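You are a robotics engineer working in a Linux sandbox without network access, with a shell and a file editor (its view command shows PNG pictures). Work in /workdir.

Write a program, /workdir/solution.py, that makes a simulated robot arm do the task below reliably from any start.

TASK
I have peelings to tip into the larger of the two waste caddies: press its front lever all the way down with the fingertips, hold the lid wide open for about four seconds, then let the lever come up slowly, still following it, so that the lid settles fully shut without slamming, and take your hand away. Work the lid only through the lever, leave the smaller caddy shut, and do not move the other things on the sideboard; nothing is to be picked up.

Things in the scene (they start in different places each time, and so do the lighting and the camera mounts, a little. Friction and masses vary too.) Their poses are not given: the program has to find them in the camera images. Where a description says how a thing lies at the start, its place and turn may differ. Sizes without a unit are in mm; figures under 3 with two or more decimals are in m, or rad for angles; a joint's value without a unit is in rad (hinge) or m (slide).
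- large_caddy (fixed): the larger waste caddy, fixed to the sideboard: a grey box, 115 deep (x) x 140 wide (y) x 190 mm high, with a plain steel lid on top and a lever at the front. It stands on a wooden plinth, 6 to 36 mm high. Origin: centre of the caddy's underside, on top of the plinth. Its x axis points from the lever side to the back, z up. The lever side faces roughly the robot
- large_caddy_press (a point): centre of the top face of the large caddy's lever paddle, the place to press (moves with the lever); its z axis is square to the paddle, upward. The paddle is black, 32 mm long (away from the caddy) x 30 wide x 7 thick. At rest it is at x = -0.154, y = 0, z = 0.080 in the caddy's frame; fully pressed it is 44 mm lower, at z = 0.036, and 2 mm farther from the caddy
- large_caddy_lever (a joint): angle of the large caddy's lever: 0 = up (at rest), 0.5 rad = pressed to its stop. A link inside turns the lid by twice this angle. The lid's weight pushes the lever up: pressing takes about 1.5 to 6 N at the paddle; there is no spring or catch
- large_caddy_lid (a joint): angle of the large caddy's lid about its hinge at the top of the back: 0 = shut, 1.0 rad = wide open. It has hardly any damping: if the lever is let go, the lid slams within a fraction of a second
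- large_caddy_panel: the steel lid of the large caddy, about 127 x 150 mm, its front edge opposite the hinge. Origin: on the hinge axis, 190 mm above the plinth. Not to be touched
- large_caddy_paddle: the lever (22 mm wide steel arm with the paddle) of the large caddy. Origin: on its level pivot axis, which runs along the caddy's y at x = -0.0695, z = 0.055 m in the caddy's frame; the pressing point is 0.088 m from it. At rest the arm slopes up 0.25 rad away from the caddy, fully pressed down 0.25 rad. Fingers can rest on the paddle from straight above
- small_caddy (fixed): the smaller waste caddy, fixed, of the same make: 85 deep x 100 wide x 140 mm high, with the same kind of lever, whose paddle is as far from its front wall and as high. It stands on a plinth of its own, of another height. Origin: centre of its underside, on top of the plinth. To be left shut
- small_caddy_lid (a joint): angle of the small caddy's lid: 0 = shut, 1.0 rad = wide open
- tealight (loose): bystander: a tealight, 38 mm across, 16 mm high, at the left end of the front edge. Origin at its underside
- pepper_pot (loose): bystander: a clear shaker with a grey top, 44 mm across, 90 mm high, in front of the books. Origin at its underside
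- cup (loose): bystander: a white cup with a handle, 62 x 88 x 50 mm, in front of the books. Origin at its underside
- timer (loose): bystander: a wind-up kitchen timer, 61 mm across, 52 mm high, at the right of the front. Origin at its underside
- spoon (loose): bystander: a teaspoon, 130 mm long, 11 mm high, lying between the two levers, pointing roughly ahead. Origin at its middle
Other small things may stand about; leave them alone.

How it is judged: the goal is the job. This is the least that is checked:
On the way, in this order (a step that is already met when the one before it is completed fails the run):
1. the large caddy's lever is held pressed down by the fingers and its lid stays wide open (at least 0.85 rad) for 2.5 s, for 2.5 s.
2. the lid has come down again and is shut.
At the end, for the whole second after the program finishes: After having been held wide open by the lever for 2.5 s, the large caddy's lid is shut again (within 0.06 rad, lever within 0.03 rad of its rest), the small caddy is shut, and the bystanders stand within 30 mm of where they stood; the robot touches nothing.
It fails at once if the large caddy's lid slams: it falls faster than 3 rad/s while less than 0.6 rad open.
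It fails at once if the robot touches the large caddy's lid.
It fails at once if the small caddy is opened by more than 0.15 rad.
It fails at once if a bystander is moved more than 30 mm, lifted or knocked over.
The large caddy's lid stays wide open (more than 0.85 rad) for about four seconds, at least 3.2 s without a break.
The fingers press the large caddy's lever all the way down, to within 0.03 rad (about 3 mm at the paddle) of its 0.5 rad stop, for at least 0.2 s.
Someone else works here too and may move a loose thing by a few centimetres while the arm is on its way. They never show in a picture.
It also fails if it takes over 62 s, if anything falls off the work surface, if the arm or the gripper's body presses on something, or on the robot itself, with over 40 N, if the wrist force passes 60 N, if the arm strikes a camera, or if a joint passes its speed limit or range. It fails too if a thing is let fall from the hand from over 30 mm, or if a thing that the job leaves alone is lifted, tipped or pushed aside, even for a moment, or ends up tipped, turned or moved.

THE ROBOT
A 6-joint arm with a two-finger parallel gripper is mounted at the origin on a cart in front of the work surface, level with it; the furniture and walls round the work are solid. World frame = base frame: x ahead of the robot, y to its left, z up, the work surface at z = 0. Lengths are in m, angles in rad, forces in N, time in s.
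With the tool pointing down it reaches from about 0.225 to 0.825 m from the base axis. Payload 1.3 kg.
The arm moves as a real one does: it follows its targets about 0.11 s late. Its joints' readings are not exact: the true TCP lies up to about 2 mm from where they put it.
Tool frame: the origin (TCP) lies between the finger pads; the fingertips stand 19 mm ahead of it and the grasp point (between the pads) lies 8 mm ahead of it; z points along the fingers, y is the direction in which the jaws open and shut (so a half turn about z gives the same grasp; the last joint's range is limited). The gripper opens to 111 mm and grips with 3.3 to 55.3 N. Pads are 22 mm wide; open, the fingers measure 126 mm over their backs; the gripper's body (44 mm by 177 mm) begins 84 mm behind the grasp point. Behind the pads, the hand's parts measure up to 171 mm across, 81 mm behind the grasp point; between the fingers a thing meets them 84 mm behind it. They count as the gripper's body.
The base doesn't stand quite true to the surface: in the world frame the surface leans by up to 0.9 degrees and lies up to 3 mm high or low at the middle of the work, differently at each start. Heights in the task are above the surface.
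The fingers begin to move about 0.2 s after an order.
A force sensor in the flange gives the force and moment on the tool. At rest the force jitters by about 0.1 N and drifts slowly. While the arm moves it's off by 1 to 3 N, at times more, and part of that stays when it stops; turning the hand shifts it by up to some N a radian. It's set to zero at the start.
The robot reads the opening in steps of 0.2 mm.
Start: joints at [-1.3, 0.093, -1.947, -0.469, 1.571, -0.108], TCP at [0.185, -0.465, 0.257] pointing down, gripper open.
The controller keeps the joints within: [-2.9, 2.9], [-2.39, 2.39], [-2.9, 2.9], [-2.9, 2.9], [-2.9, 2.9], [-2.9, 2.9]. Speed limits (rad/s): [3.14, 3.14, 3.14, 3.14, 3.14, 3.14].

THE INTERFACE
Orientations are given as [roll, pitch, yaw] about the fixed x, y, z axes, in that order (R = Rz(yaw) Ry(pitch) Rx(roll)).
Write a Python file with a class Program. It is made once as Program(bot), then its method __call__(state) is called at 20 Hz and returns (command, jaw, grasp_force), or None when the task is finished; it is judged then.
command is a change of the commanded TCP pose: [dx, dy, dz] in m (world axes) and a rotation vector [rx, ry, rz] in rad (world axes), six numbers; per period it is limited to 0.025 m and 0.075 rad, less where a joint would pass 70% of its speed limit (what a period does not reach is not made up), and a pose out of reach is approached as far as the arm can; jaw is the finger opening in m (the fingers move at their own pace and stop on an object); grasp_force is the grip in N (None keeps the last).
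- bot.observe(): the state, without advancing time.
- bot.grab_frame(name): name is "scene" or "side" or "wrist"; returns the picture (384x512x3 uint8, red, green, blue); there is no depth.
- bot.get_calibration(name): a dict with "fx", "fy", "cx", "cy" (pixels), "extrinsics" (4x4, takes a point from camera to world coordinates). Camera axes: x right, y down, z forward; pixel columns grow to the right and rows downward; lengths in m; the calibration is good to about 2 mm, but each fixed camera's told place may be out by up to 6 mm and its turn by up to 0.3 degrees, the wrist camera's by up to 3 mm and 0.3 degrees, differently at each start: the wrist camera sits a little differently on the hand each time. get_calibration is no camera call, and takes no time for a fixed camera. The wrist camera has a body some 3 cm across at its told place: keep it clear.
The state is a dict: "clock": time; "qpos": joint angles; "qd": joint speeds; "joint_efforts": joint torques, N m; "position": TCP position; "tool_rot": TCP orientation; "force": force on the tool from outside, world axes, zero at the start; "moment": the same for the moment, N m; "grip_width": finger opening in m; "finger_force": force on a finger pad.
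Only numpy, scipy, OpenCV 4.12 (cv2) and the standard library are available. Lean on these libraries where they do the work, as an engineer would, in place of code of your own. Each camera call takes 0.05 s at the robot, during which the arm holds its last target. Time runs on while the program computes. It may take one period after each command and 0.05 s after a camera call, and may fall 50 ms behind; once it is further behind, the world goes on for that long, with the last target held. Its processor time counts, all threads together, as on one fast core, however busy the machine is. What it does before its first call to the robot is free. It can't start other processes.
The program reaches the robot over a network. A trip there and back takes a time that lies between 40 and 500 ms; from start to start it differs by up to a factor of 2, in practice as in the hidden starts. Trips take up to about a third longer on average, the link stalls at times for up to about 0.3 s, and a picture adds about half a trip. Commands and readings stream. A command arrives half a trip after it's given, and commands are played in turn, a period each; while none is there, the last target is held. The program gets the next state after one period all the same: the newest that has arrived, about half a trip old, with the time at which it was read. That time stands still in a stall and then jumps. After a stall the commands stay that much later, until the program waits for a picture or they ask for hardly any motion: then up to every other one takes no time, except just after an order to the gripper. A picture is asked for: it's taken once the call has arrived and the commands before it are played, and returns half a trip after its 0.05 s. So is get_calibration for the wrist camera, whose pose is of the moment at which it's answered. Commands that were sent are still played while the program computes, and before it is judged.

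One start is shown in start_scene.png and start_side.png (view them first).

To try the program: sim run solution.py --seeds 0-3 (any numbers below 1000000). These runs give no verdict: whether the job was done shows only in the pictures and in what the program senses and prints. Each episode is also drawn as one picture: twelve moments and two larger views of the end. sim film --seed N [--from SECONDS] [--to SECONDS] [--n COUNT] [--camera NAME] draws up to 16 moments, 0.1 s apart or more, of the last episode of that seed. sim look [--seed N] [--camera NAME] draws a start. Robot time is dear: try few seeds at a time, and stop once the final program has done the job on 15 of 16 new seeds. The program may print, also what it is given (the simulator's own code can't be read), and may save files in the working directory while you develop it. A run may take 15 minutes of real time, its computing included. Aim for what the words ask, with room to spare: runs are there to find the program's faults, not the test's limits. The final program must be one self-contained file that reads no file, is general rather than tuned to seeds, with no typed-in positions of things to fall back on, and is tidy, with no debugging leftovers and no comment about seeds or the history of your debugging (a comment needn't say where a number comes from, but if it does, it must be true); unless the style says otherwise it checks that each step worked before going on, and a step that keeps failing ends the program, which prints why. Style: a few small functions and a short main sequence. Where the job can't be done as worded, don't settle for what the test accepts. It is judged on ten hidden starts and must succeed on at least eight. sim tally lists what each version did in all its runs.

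View /workdir/start_scene.png

View /workdir/start_side.png

```bash
cd /workdir; ls -la; sim --help; sim run --help; sim look --help; sim film --help; python3 -c "import sys,numpy,scipy,cv2;print(sys.version,numpy.__version__,scipy.__version__)"; nproc
```

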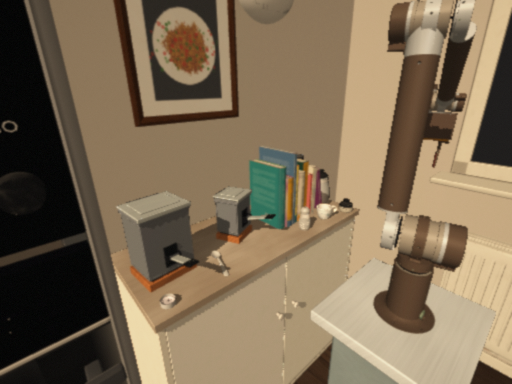

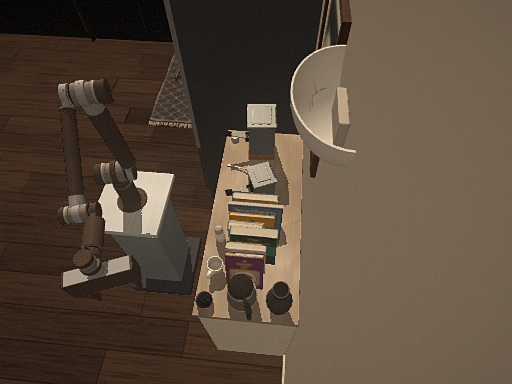

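```text
total 560
drwxr-xr-x  3 agent agent   4096 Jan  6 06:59 .
drwxr-xr-x 23 root  root    4096 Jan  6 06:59 ..
drwxr-xr-x  2 agent agent   4096 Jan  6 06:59 pics
-rw-r--r--  1 agent agent 253578 Jan  1  1970 start_scene.png
-rw-r--r--  1 agent agent 307008 Jan  1  1970 start_side.png
usage: sim [-h] {run,look,film,tally} ...

positional arguments:
  {run,look,film,tally}

options:
  -h, --help            show this help message and exit
usage: sim run [-h] [--seeds SEEDS] [--film] program

positional arguments:
  program

options:
  -h, --help     show this help message and exit
  --seeds SEEDS
  --film
usage: sim look [-h] [--seed SEED] [--camera CAMERA]

options:
  -h, --help       show this help message and exit
  --seed SEED
  --camera CAMERA
usage: sim film [-h] [--seed SEED] [--from START] [--to STOP] [--n N]
                [--camera CAMERA]

options:
  -h, --help       show this help message and exit
  --seed SEED
  --from START
  --to STOP
  --n N
  --camera CAMERA
3.13.15 (main, Aug  5 2026, 12:25:43) [GCC 15.3.0] 2.3.5 1.16.1
4
```

```bash
cd /workdir; for s in 0 1 2 3 4 5; do sim look --seed $s; done; sim look --seed 0 --camera wrist; ls pics; sim tally
```

```text
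picture: /workdir/pics/look_1.png
picture: /workdir/pics/look_2.png
picture: /workdir/pics/look_3.png
picture: /workdir/pics/look_4.png
picture: /workdir/pics/look_5.png
picture: /workdir/pics/look_6.png
picture: /workdir/pics/look_7.png
look_1.png
look_2.png
look_3.png
look_4.png
look_5.png
look_6.png
look_7.png
no runs yet
```

```bash
cd /workdir; python3 -c "
import cv2,numpy as np
ims=[cv2.imread(f'pics/look_{i}.png') for i in range(1,8)]
print([i.shape for i in ims])
cv2.imwrite('m.png',np.vstack([np.hstack(ims[:3]),np.hstack(ims[3:6])]))"
```

View /workdir/m.png

View /workdir/pics/look_7.png

```text
[(384, 512, 3), (384, 512, 3), (384, 512, 3), (384, 512, 3), (384, 512, 3), (384, 512, 3), (384, 512, 3)]
```

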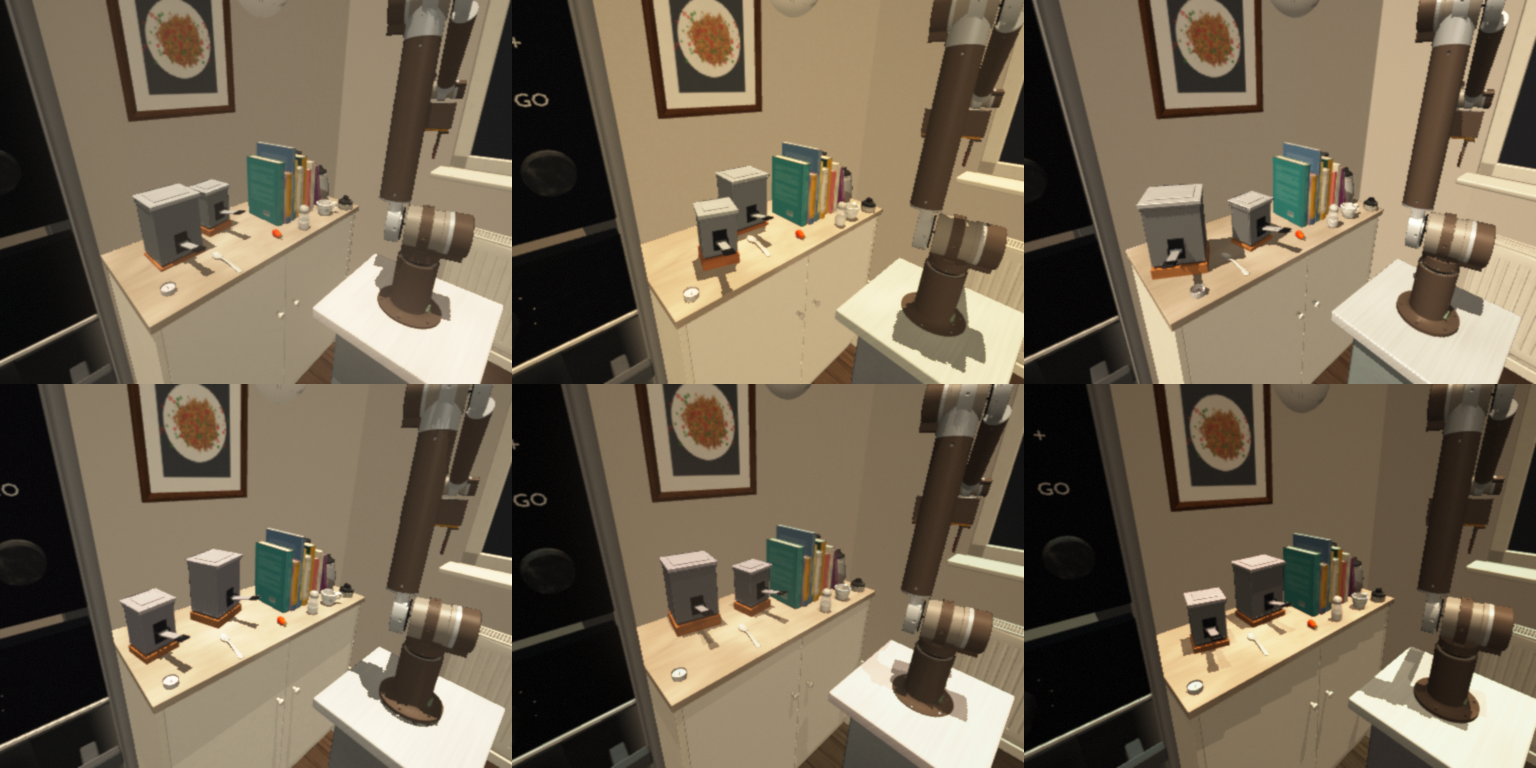

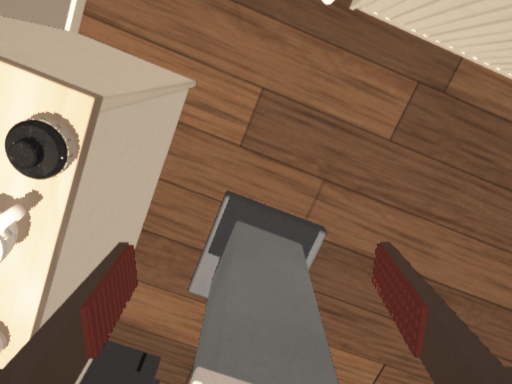

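```bash
cd /workdir; mkdir -p dev data; cat > dev/probe0.py <<'E'
import numpy as np, time
np.set_printoptions(precision=4,suppress=True)
class Program:
    def __init__(s,bot):
        s.bot=bot
        print(bot.observe())
        for n in ("scene","side","wrist"):
            print(n,bot.get_calibration(n), bot.observe()['clock'])
            bot.grab_frame(n); print(bot.observe()['clock'])
    def __call__(s,st):
        print(st)
        return None
E
sim run dev/probe0.py --seeds 0
for s in 0 1 2 3 4 5; do sim look --seed $s --camera side; done;  python3 -c "
import cv2,numpy as np
ims=[cv2.imread(f'pics/look_{i}.png') for i in range(8,14)]
cv2.imwrite('m.png',np.vstack([np.hstack(ims[:3]),np.hstack(ims[3:6])]))"
```

View /workdir/m.png

```text
seed 0: ran (1.92 s)
  peaks (forces smoothed over 0.04 s; joint_speed as a share of its limit): {'wrist_N': 0.06, 'joint_speed': 0.0}
  printed:
    {'clock': 0.0, 'qpos': array([-1.2985,  0.0928, -1.9476, -0.4594,  1.5751, -0.1076]), 'qd': array([ 0.0004, -0.001 ,  0.0004, -0.0005, -0.0042, -0.    ]), 'joint_efforts': array([ -0.0292, -16.3847,  12.0735,  -1.6427,  -0.0003,   0.0031]), 'position': array([ 0.1857, -0.462 ,  0.2558]), 'tool_rot': array([-3.1362,  0.0097, -1.1909]), 'force': array([0., 0., 0.]), 'moment': array([-0.0001, -0.0011,  0.0006]), 'finger_force': 0.0, 'grip_width': 0.1111}
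    scene {'fx': 270.02432111224863, 'fy': 270.02432111224863, 'cx': 255.3828823359657, 'cy': 190.50399942704442, 'extrinsics': array([[-0.6789, -0.245 ,  0.6922, -0.133 ],
           [-0.7336,  0.2669, -0.625 ,  0.5724],
           [-0.0316, -0.9321, -0.3609,  0.4853],
           [ 0.    ,  0.    ,  0.    ,  1.    ]])} 0.0
    0.1333
    side {'fx': 336.4178687164784, 'fy': 336.4178687164784, 'cx': 256.64660137391974, 'cy': 191.44907637294918, 'extrinsics': array([[ 0.9955,  0.07  , -0.0633,  0.6094],
           [ 0.0934, -0.8284,  0.5524, -0.7288],
           [-0.0137, -0.5558, -0.8312,  1.2381],
           [ 0.    ,  0.    ,  0.    ,  1.    ]])} 0.1333
    0.3083
    wrist {'fx': 387.2109989800955, 'fy': 387.2109989800955, 'cx': 256.4093644861768, 'cy': 190.24286103702647, 'extrinsics': array([[-0.9286, -0.3548, -0.1091,  0.216 ],
           [-0.3712,  0.884 ,  0.2843, -0.5428],
           [-0.0044,  0.3045, -0.9525,  0.4012],
           [ 0.    ,  0.    ,  0.    ,  1.    ]])} 0.4
    0.575
    {'clock': 0.575, 'qpos': array([-1.2985,  0.0928, -1.9472, -0.4594,  1.5751, -0.1077]), 'qd': array([ 0.0008, -0.0002,  0.0016,  0.0006, -0.0006, -0.0017]), 'joint_efforts': array([ -0.0327, -16.439 ,  12.0698,  -1.6375,   0.0004,   0.0037]), 'position': array([ 0.1857, -0.4622,  0.2559]), 'tool_rot': array([-3.1363,  0.0093, -1.1909]), 'force': array([-0.1192, -0.118 , -0.2798]), 'moment': array([-0.0056,  0.0215, -0.0006]), 'finger_force': 0.0, 'grip_width': 0.1111}
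1 run
picture: /workdir/pics/look_8.png
picture: /workdir/pics/look_9.png
picture: /workdir/pics/look_10.png
picture: /workdir/pics/look_11.png
picture: /workdir/pics/look_12.png
picture: /workdir/pics/look_13.png
```

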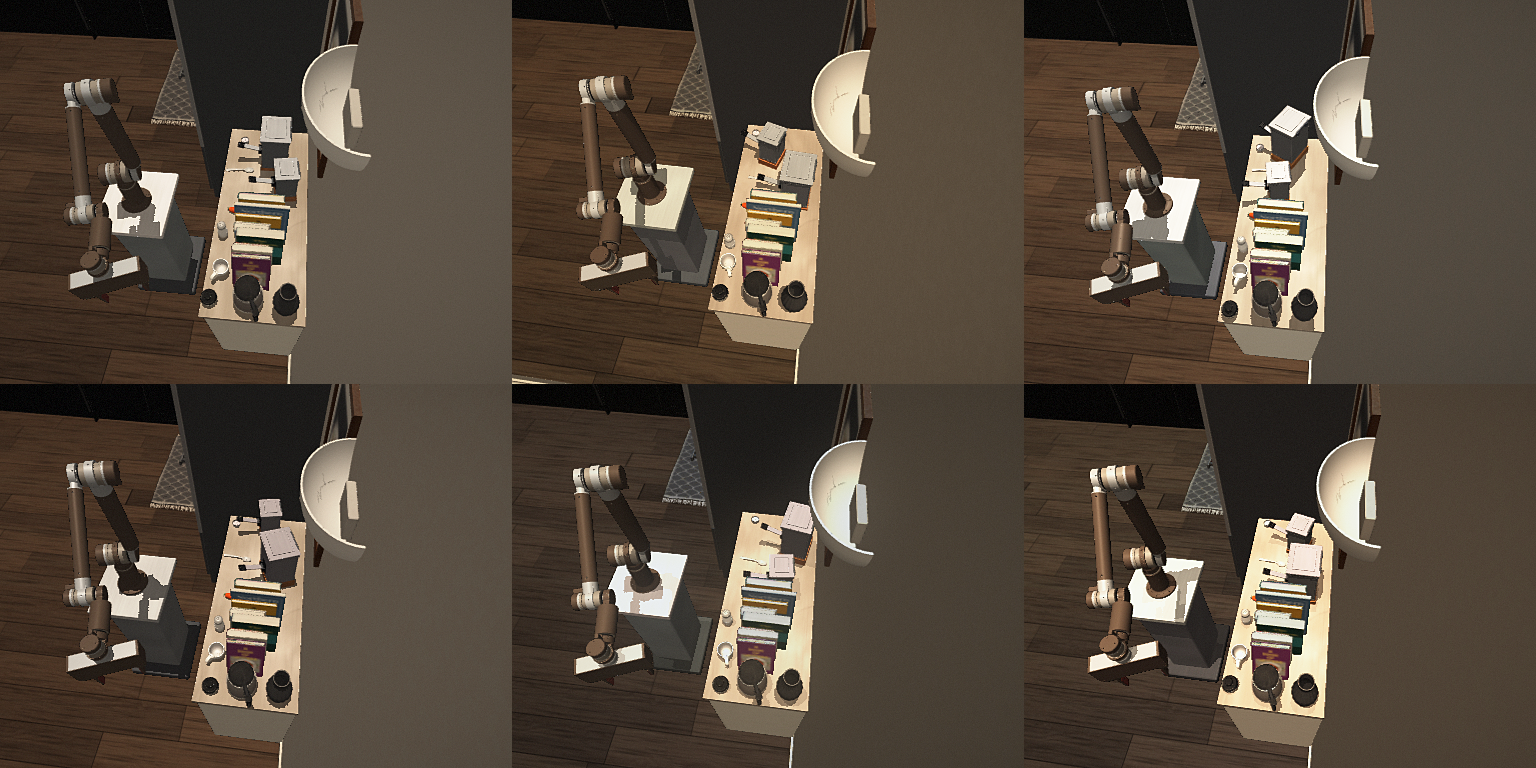

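```bash
cd /workdir; python3 -c "
import cv2,numpy as np
a=cv2.imread('pics/look_1.png')[120:340,90:380];b=cv2.imread('pics/look_8.png')[100:340,170:340]
cv2.imwrite('m.png',np.hstack([cv2.resize(a,None,fx=4,fy=4,interpolation=cv2.INTER_CUBIC),cv2.resize(b,None,fx=4,fy=4,interpolation=cv2.INTER_CUBIC)[:880]]))
"
```

View /workdir/m.png

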